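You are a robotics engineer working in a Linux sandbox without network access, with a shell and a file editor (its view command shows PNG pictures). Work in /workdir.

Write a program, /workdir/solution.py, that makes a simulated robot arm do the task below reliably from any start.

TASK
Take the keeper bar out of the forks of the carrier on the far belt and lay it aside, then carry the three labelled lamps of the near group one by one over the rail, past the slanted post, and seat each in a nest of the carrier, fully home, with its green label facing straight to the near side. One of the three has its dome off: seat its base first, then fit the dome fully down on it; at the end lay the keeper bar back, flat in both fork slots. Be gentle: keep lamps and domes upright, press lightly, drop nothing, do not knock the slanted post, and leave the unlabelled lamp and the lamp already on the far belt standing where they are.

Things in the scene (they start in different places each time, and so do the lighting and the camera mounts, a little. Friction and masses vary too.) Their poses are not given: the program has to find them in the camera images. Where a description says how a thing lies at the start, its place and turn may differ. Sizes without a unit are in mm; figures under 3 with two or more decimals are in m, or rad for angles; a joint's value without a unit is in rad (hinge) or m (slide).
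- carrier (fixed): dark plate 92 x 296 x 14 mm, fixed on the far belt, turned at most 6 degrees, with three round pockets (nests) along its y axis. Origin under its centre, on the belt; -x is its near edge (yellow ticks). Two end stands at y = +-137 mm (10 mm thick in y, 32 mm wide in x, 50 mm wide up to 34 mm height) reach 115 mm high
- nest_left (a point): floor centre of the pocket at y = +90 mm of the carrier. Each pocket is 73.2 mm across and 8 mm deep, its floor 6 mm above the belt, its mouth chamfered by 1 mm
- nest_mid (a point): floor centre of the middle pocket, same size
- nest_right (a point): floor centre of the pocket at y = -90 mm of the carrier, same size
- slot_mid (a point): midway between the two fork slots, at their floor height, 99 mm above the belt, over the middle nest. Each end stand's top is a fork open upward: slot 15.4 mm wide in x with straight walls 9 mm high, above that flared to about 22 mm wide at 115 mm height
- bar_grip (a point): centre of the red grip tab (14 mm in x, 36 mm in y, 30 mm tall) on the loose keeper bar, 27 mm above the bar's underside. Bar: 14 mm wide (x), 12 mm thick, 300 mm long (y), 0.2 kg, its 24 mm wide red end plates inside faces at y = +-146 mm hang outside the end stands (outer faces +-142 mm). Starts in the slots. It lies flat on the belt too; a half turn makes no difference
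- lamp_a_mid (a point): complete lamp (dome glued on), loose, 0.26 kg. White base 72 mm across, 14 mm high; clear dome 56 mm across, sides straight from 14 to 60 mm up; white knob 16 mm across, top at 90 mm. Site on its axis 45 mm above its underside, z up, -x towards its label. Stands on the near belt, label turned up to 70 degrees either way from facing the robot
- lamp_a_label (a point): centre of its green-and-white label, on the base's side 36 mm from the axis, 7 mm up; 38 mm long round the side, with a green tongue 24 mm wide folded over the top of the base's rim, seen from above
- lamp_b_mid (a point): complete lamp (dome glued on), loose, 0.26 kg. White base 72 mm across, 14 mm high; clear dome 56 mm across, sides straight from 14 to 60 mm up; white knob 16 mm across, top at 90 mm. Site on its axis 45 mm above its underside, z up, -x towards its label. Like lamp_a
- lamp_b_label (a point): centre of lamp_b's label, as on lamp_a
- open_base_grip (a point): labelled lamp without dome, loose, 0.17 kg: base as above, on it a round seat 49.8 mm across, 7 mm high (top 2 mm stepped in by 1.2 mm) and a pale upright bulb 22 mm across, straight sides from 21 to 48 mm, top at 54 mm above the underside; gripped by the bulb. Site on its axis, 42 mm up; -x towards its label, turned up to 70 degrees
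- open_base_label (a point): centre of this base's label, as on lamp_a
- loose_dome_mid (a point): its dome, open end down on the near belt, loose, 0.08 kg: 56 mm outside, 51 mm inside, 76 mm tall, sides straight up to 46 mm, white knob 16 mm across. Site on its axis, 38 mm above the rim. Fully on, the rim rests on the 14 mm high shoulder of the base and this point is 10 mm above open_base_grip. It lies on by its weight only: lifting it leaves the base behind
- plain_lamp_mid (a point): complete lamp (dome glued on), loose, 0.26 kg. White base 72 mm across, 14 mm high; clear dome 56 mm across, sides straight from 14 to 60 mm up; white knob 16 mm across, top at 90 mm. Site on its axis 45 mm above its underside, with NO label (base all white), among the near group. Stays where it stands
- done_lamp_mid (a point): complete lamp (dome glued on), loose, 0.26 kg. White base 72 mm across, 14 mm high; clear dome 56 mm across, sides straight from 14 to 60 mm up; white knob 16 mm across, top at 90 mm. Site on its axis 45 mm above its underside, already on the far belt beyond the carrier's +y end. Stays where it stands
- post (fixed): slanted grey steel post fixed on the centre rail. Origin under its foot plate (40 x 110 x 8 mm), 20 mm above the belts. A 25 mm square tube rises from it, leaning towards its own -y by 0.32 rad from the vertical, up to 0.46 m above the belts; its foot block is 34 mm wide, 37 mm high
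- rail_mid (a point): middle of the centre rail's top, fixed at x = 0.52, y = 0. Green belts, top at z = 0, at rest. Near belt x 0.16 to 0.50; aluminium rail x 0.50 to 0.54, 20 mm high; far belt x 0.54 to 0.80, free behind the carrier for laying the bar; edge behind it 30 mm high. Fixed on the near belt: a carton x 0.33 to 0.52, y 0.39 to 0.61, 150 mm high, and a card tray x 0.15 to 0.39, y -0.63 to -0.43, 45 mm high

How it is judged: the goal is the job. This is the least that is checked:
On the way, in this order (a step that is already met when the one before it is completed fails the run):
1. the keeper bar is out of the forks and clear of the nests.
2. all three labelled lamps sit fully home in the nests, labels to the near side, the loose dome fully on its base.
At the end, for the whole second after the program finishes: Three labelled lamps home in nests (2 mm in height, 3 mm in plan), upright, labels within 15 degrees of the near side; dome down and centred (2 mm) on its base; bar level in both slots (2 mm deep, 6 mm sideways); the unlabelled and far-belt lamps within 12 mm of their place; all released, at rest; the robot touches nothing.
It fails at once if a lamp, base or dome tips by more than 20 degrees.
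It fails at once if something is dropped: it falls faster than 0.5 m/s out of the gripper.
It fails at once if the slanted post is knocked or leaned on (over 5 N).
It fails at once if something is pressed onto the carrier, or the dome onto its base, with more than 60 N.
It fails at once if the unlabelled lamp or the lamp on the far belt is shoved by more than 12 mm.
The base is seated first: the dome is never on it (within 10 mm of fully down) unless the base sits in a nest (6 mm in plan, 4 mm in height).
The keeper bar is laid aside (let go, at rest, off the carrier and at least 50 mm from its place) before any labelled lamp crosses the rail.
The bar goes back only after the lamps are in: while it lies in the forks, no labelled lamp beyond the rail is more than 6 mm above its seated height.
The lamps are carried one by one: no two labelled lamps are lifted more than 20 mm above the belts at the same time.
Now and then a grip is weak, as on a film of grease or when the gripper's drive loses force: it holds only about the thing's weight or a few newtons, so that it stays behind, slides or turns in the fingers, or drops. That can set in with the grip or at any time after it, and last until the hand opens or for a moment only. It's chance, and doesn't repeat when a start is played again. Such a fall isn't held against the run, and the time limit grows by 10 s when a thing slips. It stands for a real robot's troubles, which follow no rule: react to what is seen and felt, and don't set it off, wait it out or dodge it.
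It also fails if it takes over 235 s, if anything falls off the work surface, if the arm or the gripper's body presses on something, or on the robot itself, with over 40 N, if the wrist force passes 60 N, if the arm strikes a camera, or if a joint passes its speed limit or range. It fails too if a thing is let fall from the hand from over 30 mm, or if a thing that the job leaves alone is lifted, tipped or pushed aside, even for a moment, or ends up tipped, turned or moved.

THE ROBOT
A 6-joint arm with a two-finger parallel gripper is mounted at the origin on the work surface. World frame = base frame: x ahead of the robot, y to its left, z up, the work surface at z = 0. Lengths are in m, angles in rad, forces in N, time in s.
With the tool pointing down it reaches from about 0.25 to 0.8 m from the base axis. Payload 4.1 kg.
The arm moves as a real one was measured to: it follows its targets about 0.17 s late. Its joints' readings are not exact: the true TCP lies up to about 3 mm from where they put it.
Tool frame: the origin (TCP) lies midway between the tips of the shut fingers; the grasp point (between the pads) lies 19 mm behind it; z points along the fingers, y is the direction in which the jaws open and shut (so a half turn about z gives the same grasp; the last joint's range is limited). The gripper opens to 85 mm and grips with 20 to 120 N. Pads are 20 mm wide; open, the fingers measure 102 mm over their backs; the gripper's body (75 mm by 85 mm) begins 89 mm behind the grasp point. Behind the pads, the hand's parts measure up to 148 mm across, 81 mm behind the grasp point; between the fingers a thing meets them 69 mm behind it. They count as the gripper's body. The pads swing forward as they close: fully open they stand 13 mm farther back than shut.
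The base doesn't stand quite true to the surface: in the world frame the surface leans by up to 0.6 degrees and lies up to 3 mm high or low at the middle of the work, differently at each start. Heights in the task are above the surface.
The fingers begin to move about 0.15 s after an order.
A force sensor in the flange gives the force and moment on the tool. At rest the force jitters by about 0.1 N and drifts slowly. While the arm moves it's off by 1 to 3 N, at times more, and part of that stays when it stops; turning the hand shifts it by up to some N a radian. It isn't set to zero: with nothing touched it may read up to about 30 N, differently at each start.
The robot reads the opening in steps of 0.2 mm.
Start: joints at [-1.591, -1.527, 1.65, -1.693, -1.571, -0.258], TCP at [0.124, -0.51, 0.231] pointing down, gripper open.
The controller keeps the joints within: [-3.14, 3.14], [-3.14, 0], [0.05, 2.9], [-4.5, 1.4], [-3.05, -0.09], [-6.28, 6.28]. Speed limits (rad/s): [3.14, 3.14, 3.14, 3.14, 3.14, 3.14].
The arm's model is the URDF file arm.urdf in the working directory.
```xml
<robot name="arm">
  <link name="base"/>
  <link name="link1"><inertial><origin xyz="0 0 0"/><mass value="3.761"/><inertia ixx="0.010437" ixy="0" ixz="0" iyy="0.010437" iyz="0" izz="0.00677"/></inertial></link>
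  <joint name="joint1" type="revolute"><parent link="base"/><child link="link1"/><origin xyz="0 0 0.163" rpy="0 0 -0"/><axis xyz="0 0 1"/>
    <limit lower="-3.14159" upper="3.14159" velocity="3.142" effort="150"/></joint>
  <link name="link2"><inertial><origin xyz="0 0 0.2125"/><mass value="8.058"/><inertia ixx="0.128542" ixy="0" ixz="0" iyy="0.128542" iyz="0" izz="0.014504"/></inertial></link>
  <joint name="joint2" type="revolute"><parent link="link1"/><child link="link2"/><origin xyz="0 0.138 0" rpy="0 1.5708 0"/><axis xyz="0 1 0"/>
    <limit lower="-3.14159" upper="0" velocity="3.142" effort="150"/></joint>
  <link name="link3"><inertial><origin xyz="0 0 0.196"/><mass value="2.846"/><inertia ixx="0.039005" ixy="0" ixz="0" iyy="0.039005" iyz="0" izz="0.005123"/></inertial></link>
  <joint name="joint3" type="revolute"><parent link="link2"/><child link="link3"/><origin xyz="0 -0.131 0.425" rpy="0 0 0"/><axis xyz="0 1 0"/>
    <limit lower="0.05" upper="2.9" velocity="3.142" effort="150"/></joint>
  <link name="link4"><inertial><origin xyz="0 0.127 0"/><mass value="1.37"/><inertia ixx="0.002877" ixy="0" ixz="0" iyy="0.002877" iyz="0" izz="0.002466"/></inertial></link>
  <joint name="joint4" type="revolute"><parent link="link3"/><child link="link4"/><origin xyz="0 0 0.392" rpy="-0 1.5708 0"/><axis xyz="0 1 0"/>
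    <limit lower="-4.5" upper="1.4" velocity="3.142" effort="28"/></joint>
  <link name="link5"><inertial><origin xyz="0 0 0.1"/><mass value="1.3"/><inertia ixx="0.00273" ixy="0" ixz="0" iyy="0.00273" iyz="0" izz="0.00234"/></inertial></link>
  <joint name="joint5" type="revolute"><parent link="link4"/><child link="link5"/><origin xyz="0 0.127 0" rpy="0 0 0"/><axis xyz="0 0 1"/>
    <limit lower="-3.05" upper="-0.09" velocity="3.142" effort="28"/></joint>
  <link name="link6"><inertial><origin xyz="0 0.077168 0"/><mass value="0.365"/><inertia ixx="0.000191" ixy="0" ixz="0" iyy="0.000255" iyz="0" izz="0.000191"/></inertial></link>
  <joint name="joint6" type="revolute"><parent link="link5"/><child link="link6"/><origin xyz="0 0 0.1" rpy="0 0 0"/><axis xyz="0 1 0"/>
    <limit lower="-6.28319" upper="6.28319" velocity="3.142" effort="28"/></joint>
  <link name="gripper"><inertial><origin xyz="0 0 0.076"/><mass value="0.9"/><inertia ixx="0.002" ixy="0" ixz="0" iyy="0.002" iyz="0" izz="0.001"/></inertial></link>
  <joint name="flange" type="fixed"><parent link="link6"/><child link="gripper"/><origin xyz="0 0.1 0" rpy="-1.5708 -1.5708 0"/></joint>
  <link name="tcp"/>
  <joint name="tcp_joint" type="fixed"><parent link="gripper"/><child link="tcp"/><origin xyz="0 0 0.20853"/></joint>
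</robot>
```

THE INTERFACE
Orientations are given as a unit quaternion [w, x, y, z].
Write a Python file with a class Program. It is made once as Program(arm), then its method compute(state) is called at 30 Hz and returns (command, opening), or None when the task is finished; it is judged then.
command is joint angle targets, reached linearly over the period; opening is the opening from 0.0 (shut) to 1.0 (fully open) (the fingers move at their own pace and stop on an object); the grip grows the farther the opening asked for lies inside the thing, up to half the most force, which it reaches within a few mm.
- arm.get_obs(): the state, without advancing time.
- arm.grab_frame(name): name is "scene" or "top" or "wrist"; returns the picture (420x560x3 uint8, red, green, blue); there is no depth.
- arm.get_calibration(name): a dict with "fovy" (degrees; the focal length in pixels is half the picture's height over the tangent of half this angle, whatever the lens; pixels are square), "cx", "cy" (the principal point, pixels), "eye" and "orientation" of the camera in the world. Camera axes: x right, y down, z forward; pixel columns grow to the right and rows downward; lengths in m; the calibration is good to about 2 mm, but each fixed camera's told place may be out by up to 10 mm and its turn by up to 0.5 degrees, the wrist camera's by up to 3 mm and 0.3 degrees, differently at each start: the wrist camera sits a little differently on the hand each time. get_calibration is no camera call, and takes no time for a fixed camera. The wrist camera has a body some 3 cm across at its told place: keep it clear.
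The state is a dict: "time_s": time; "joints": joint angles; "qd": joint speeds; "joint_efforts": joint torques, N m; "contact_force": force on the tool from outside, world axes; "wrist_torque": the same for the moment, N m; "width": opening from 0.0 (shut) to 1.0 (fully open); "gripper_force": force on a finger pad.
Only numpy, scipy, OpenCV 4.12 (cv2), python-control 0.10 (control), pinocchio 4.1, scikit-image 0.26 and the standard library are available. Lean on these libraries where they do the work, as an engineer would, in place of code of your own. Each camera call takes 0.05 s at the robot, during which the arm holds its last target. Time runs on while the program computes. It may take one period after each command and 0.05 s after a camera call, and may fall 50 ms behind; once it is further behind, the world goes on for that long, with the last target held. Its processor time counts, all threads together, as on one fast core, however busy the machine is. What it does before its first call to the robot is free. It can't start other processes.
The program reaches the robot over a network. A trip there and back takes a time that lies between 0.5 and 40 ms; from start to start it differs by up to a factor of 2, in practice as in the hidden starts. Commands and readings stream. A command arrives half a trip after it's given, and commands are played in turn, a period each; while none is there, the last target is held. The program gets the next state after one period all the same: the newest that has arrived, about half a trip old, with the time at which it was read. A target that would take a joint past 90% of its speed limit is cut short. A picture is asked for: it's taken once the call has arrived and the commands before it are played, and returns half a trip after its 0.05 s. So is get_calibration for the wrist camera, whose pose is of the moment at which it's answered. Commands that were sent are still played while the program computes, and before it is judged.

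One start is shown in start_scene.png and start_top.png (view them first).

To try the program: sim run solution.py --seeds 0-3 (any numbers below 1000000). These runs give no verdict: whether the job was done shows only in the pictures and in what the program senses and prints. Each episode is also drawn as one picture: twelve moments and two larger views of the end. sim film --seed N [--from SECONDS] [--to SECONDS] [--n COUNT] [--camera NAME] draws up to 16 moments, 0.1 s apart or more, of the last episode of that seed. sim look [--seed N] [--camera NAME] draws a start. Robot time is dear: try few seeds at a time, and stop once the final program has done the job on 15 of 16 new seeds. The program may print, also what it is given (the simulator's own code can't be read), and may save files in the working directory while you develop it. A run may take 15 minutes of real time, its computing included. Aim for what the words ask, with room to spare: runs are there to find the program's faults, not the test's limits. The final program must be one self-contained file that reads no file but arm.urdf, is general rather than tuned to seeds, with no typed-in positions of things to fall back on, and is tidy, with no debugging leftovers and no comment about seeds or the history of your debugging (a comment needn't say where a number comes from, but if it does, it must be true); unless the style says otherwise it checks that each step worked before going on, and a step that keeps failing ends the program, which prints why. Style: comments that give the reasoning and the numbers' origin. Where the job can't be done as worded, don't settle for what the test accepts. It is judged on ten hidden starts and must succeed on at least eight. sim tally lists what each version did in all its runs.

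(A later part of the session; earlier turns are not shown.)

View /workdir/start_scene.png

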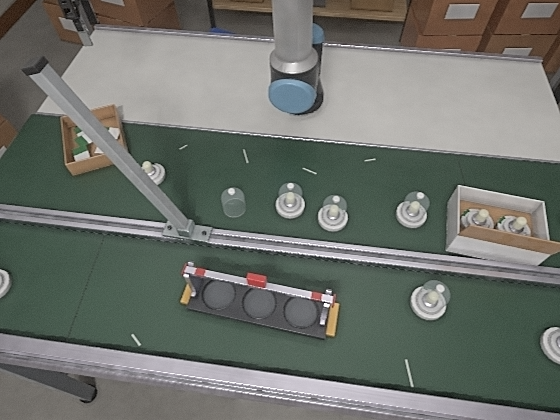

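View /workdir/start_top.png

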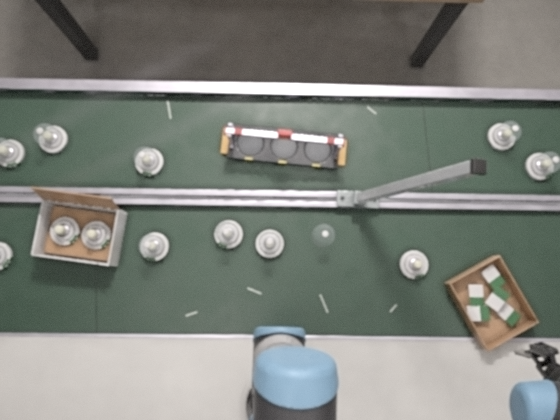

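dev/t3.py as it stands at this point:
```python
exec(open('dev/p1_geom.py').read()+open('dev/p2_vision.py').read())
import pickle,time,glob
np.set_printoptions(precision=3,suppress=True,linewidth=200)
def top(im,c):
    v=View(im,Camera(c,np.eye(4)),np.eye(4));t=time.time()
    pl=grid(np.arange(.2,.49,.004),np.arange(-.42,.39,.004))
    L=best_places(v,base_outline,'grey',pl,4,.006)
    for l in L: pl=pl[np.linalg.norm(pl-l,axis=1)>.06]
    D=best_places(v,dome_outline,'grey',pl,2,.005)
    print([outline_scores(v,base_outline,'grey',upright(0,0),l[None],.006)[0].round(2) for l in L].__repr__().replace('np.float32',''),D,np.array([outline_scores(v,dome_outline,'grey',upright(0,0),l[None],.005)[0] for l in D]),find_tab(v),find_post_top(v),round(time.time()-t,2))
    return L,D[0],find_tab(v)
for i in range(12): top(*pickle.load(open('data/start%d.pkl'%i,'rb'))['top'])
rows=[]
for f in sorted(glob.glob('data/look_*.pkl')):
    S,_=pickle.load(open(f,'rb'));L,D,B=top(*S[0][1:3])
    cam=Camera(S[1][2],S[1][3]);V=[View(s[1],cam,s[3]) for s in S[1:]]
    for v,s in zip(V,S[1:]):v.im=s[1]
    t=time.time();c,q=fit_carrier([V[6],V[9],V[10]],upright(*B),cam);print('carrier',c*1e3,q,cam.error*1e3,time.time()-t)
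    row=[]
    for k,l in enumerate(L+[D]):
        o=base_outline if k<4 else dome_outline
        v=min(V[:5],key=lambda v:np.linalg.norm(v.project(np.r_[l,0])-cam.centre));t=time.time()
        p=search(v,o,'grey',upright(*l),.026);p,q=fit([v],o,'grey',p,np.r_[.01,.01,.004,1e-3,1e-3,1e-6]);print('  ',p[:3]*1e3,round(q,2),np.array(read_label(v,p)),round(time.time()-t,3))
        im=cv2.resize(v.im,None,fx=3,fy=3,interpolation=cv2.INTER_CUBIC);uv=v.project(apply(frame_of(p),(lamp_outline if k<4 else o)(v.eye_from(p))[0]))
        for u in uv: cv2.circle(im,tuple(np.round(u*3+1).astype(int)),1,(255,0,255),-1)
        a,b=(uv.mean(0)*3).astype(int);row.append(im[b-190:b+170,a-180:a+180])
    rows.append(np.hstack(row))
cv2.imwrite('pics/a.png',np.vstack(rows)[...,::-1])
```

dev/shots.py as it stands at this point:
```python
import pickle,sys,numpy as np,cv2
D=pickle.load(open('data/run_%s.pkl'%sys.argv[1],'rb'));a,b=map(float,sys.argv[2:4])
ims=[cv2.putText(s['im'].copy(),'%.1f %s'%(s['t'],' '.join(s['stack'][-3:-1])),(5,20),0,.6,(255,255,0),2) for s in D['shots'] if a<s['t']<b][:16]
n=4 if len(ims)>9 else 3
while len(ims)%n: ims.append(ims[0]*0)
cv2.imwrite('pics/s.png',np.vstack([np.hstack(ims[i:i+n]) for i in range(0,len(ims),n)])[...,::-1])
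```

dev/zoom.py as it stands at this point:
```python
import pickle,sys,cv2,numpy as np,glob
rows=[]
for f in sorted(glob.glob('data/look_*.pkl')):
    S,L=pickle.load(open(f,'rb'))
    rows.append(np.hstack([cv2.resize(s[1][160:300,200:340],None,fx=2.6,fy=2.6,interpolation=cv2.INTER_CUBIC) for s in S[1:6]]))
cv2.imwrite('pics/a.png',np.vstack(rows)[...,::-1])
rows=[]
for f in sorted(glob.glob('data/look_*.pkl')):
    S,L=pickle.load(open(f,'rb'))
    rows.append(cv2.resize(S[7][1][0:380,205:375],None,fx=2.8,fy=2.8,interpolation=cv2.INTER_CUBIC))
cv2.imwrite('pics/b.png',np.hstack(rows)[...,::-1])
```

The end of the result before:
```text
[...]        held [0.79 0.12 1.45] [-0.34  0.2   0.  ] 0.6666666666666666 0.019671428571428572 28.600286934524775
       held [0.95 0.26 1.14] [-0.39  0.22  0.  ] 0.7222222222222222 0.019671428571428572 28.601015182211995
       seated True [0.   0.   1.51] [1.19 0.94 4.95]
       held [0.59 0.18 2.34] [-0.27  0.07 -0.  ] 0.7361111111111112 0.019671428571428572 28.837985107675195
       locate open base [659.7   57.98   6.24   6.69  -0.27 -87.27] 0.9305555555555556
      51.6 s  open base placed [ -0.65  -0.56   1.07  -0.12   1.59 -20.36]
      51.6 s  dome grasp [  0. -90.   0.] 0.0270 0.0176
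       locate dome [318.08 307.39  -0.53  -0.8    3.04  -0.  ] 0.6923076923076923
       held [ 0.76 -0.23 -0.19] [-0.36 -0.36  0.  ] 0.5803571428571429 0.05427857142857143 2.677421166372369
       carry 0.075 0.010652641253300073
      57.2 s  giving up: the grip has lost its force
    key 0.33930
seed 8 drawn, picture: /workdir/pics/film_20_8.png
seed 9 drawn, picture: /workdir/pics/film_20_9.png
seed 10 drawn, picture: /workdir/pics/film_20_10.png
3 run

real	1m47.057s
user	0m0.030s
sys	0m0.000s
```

```bash
cd /workdir; cat > dev/lib.py <<'E'
import os;os.environ['OMP_NUM_THREADS']=os.environ['OPENBLAS_NUM_THREADS']='1'
exec(open('dev/p1_geom.py').read()+open('dev/p2_vision.py').read()+open('dev/p3_scene.py').read()+open('dev/p4_task.py').read())
import pickle,time,glob,sys
np.set_printoptions(precision=2,suppress=True,linewidth=200)
def load(k):
    D=pickle.load(open(k if '/' in k else 'data/run_%s.pkl'%k,'rb'));c=Camera.__new__(Camera);c.told,c.error,c.focal,c.centre=D['cam'];V=[]
    T=np.array([l['time_s'] for l in D['log']])
    for s in D['shots']:
        if s['cam']!='wrist':continue
        i=min(np.searchsorted(T,s['t']+1e-6),len(T)-1);v=View(s['im'],c,D['log'][i]['tool']);v.s=s;v.im=s['im'];v.t=s['t'];v.tag=' '.join(s['stack']);V.append(v)
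    return D,c,V
def crop(v,P,centre=None,half=85,z=2.2,txt=''):
    im=cv2.resize(v.im,None,fx=z,fy=z,interpolation=cv2.INTER_CUBIC)
    if P is not None:
        uv=v.project(P)
        for u in uv: cv2.circle(im,tuple(np.round((u+.5)*z-.5).astype(int)),1,(255,0,255),-1)
        if centre is None: centre=uv.mean(0)
    im=cv2.getRectSubPix(im,(int(2*half*z),)*2,tuple(map(float,np.array(centre)*z)))
    return cv2.putText(im,'%.1f %s'%(v.t,txt),(3,14),0,.5,(255,255,0),1)
def sheet(ims,n=5,f='pics/a.png'):
    ims=list(ims)
    while len(ims)%n: ims.append(ims[0]*0)
    cv2.imwrite(f,np.vstack([np.hstack(ims[i:i+n]) for i in range(0,len(ims),n)])[...,::-1])
E
cat > dev/t4.py <<'E'
exec(open('dev/lib.py').read())
o=[]
for k in('0.32956','0.31495'):
    D,c,V=load(k)
    o.append([crop(v,None,(280,245)) for v in V if 39<v.t<85 and 'look_from' not in v.tag and not ('pick check' in v.tag)])
sheet(o[0][:15]+o[1][:15])
E
python3 dev/t4.py
```

View /workdir/pics/a.png

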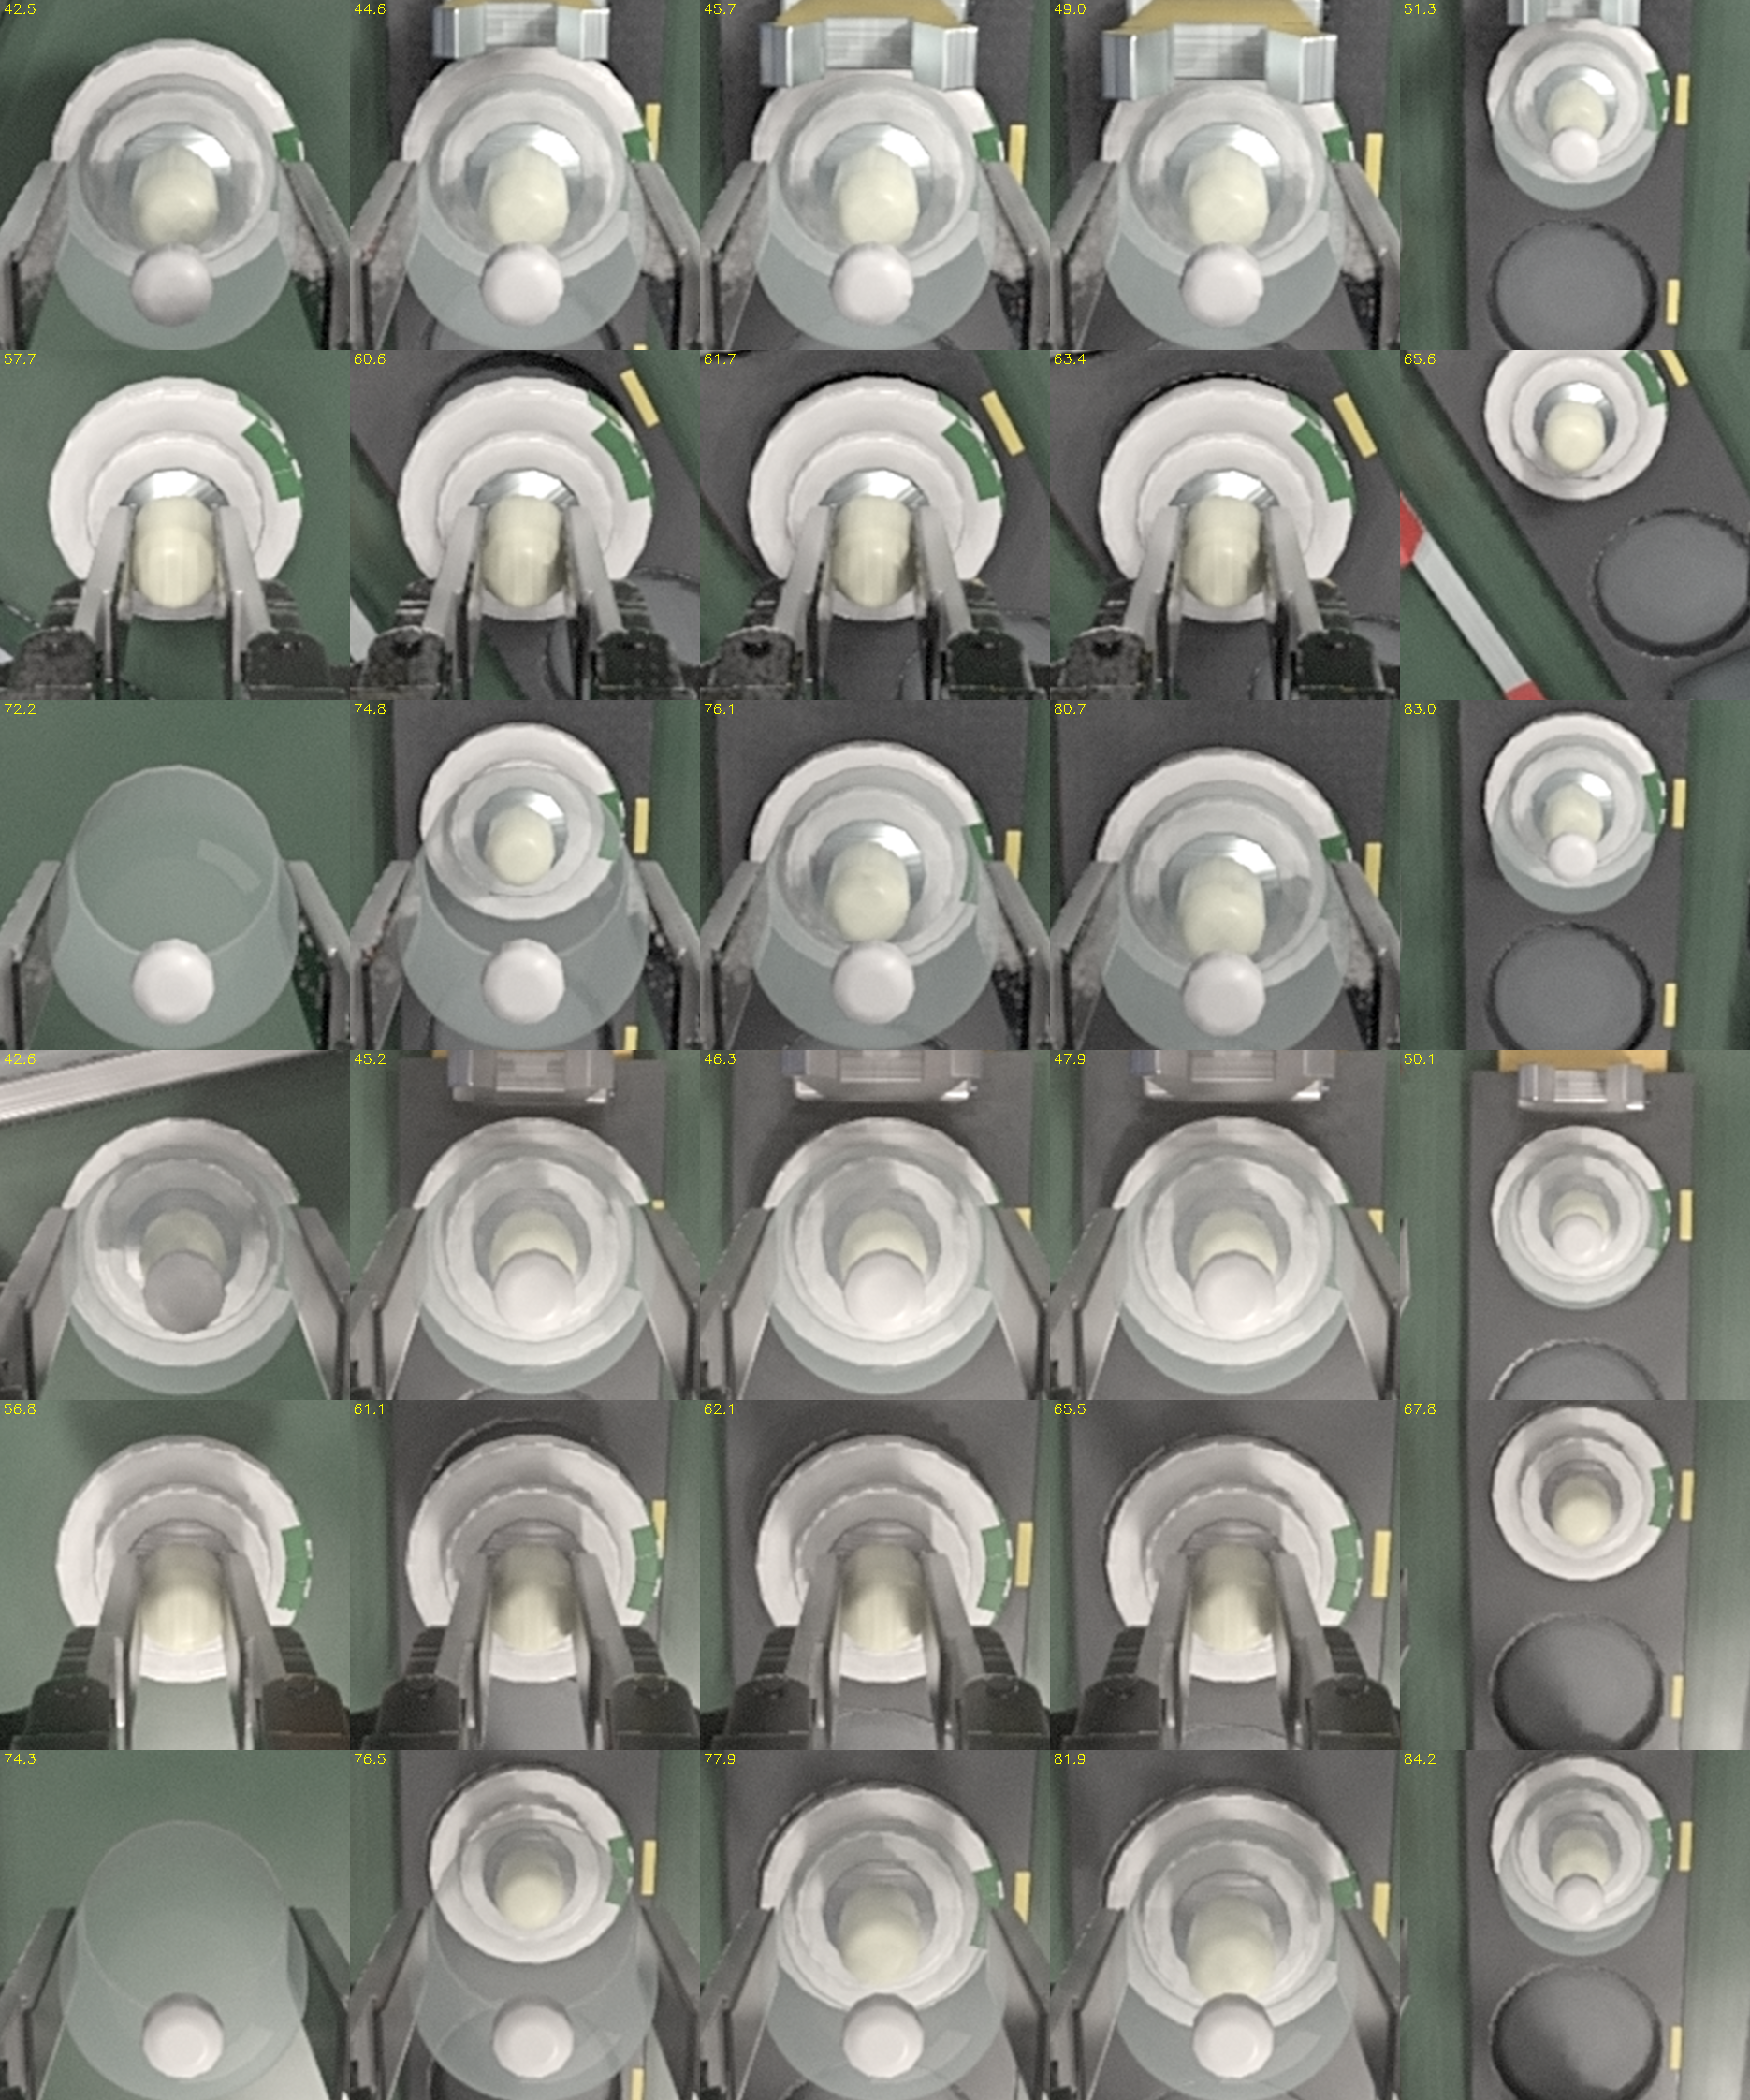

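```bash
cd /workdir; mkdir -p data/v1; cp data/run_*.pkl data/v1; cat > dev/t5.py <<'E'
exec(open('dev/lib.py').read())
K=Kinematics()
G=np.zeros(8) # k1,df,dcx,dcy,tickx,tickz,discr,discz
def project(self,points):
    fr=self.frame;l=(points-fr[:3,3])@fr[:3,:3];n=l[...,:2]/l[...,2:]
    return n*(1+G[0]*(n*n).sum(-1,keepdims=True))*self.camera.focal*(1+G[1])+self.camera.centre+G[2:4]
View.project=project
R=[]
for f in sorted(glob.glob('data/v1/run*')):
    D,c,V=load(f);car=V[-1].s['carrier'];M=[]
    for v in V:
        if v.s['held'] or v.holder[0,3]<.55:continue
        t=match_ticks(v,car,.005);e=match_edges(v,nests_outline,'grey',car,1.5) if v.t<37 else None
        if len(t.points):M.append((v,t,e))
    R.append((c,car,M))
def res(x,sig,parts=False):
    G[:]=x[:8]*sig;o=[x[:8]*.3];T=[]
    for i,(c,car,M) in enumerate(R):
        p=x[8+12*i:20+12*i]*1e-3;c.error=p[6:];F=frame_of(car+p[:6]);o+=[p[6:9]/.002*.3,p[9:]/.01*.3]
        for v,t,e in M:
            r=((v.project(apply(F,t.points+[G[4],0,G[5]]))-t.pixels)*t.normals).sum(1);o.append(r);T.append((v.t,r[:len(r)//8]))
            if e is not None:
                P=e.points.copy();cy=np.round(P[:,1]/.09)*.09;P[:,0]*=1+G[6]/.0336;P[:,1]=cy+(P[:,1]-cy)*(1+G[6]/.0336);P[:,2]+=G[7]
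                o.append(((v.project(apply(F,P))-e.pixels)*e.normals).sum(1))
    return T if parts else np.concatenate(o)
for sig in([0,0,0,0,1e-3,1e-3,1e-3,1e-3],[.05,0,0,0,1e-3,1e-3,1e-3,1e-3],[.05,.01,0,0,1e-3,1e-3,1e-3,1e-3],[.05,.01,3,3,1e-3,1e-3,1e-3,1e-3]):
    sig=np.array(sig);r=least_squares(res,np.zeros(8+12*len(R)),args=(sig,),loss='soft_l1',f_scale=.3,max_nfev=30);res(r.x,sig)
    print(round(r.cost,1),G*[1e2,1e2,1,1,1e3,1e3,1e3,1e3]);print(r.x[8:].reshape(-1,12))
for t,a in res(r.x,sig,True):print(round(t,1),a)
E
time python3 dev/t5.py
```

```text
250.5 [ 0.    0.    0.    0.   -0.03 -0.01  0.1   0.01]
[[ -0.17   0.08  -2.77   0.92   3.98  -3.17  -2.45  -2.08   2.02  -5.34   3.73  -8.7 ]
 [ -0.1    0.05   1.68   0.57   3.7   -2.35   0.16  -1.17  -2.23  -0.64   1.66 -10.73]
 [ -0.07   0.03   0.39   1.63   2.7   -0.8    0.48  -2.47  -1.52  -2.04   6.21  -6.93]]
250.1 [-0.38 -0.   -0.    0.   -0.04 -0.03  0.1   0.03]
[[ -0.17   0.08  -2.76   0.86   5.03  -3.09  -2.47  -2.11   2.13  -5.46   3.83  -8.78]
 [ -0.1    0.04   1.75   0.59   5.07  -2.31   0.15  -1.19  -2.16  -0.81   1.71 -10.79]
 [ -0.07   0.02   0.61   1.75   3.82  -0.68   0.46  -2.44  -1.61  -2.15   6.29  -7.04]]
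249.8 [-0.42  0.16  0.    0.   -0.04 -0.04  0.1   0.04]
[[ -0.17   0.08  -2.77   1.03   5.04  -3.1   -2.47  -2.1    1.69  -5.41   3.81  -8.79]
 [ -0.1    0.04   1.68   0.67   5.51  -2.29   0.14  -1.18  -2.54  -0.73   1.74 -10.81]
 [ -0.07   0.02   0.44   1.99   3.92  -0.71   0.47  -2.46  -1.88  -2.09   6.25  -7.02]]
249.5 [-0.62  0.15  0.31  0.44 -0.04 -0.05  0.1   0.05]
[[ -0.16   0.08  -2.69   0.78   4.76  -3.07  -2.45  -2.07   1.67  -6.49   4.58  -8.81]
 [ -0.1    0.04   1.75   0.43   5.36  -2.34   0.17  -1.16  -2.54  -1.82   2.48 -10.74]
 [ -0.07   0.02   0.42   1.71   3.84  -0.73   0.49  -2.46  -1.81  -3.19   7.04  -7.  ]]
11.1 [-0.52 -0.09 -0.35 -0.03]
13.2 [-0.08  0.17 -0.1   0.06 -0.1   0.11]
15.2 [0.15 0.1  0.18 0.16 0.21 0.03]
16.4 [ 0.12 -0.07  0.16  0.13  0.23 -0.11]
17.5 [0.12 0.22 0.07 0.29 0.12 0.08]
30.1 [ 0.16 -0.35]
31.6 [-0.4  -0.14 -0.22 -0.08]
32.9 [-0.24 -0.16 -0.11 -0.32]
36.1 [0.53 0.63 0.8  0.81]
50.1 [-0.23 -0.03]
67.8 [-0.2  -0.12 -0.03 -0.19  0.02 -0.18]
84.2 [-0.2  -0.5  -0.01 -0.19 -0.01 -0.1 ]
11.1 [-0.36 -0.01 -0.24 -0.28 -0.19 -0.08]
13.1 [-0.17  0.08 -0.12 -0.02 -0.24 -0.05]
15.2 [0.15 0.14 0.14 0.36 0.12 0.14]
16.4 [0.1  0.03 0.05 0.12 0.04 0.09]
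17.4 [ 0.09  0.17  0.03  0.23 -0.03  0.37]
30.0 [ 0.19 -0.    0.14 -0.04]
31.6 [-0.52 -0.07 -0.49  0.11]
32.8 [-0.58  0.09 -0.55 -0.  ]
36.1 [0.56 0.46 0.87 0.75]
51.3 [ 0.05 -0.53  0.25 -0.52]
65.6 [ 0.17  0.07  0.19 -0.06]
83.0 [-0.07 -0.43  0.11 -0.19  0.21 -0.38]
97.5 [-0.    0.16  0.1  -0.04]
99.0 [-0.34  0.16]
111.2 [-0.31 -0.38 -0.25 -0.36 -0.17 -0.64]
11.0 [-0.42 -0.35 -0.42 -0.41 -0.5  -0.4 ]
13.1 [-0.23  0.01 -0.26 -0.02 -0.24  0.13]
15.2 [0.07 0.17 0.13 0.17 0.21 0.06]
16.4 [ 0.09 -0.03  0.13  0.2   0.23 -0.03]
17.4 [0.12 0.22 0.16 0.25 0.27 0.04]
30.1 [ 0.34 -0.22]
31.6 [-0.59 -0.05 -0.34 -0.28]
32.9 [-0.32 -0.04 -0.11 -0.35]
36.2 [0.48 0.24 0.62 0.51 0.62 0.7 ]
51.5 [ 0.01 -0.08 -0.07 -0.08]

real	0m6.851s
user	0m6.594s
sys	0m0.359s
```

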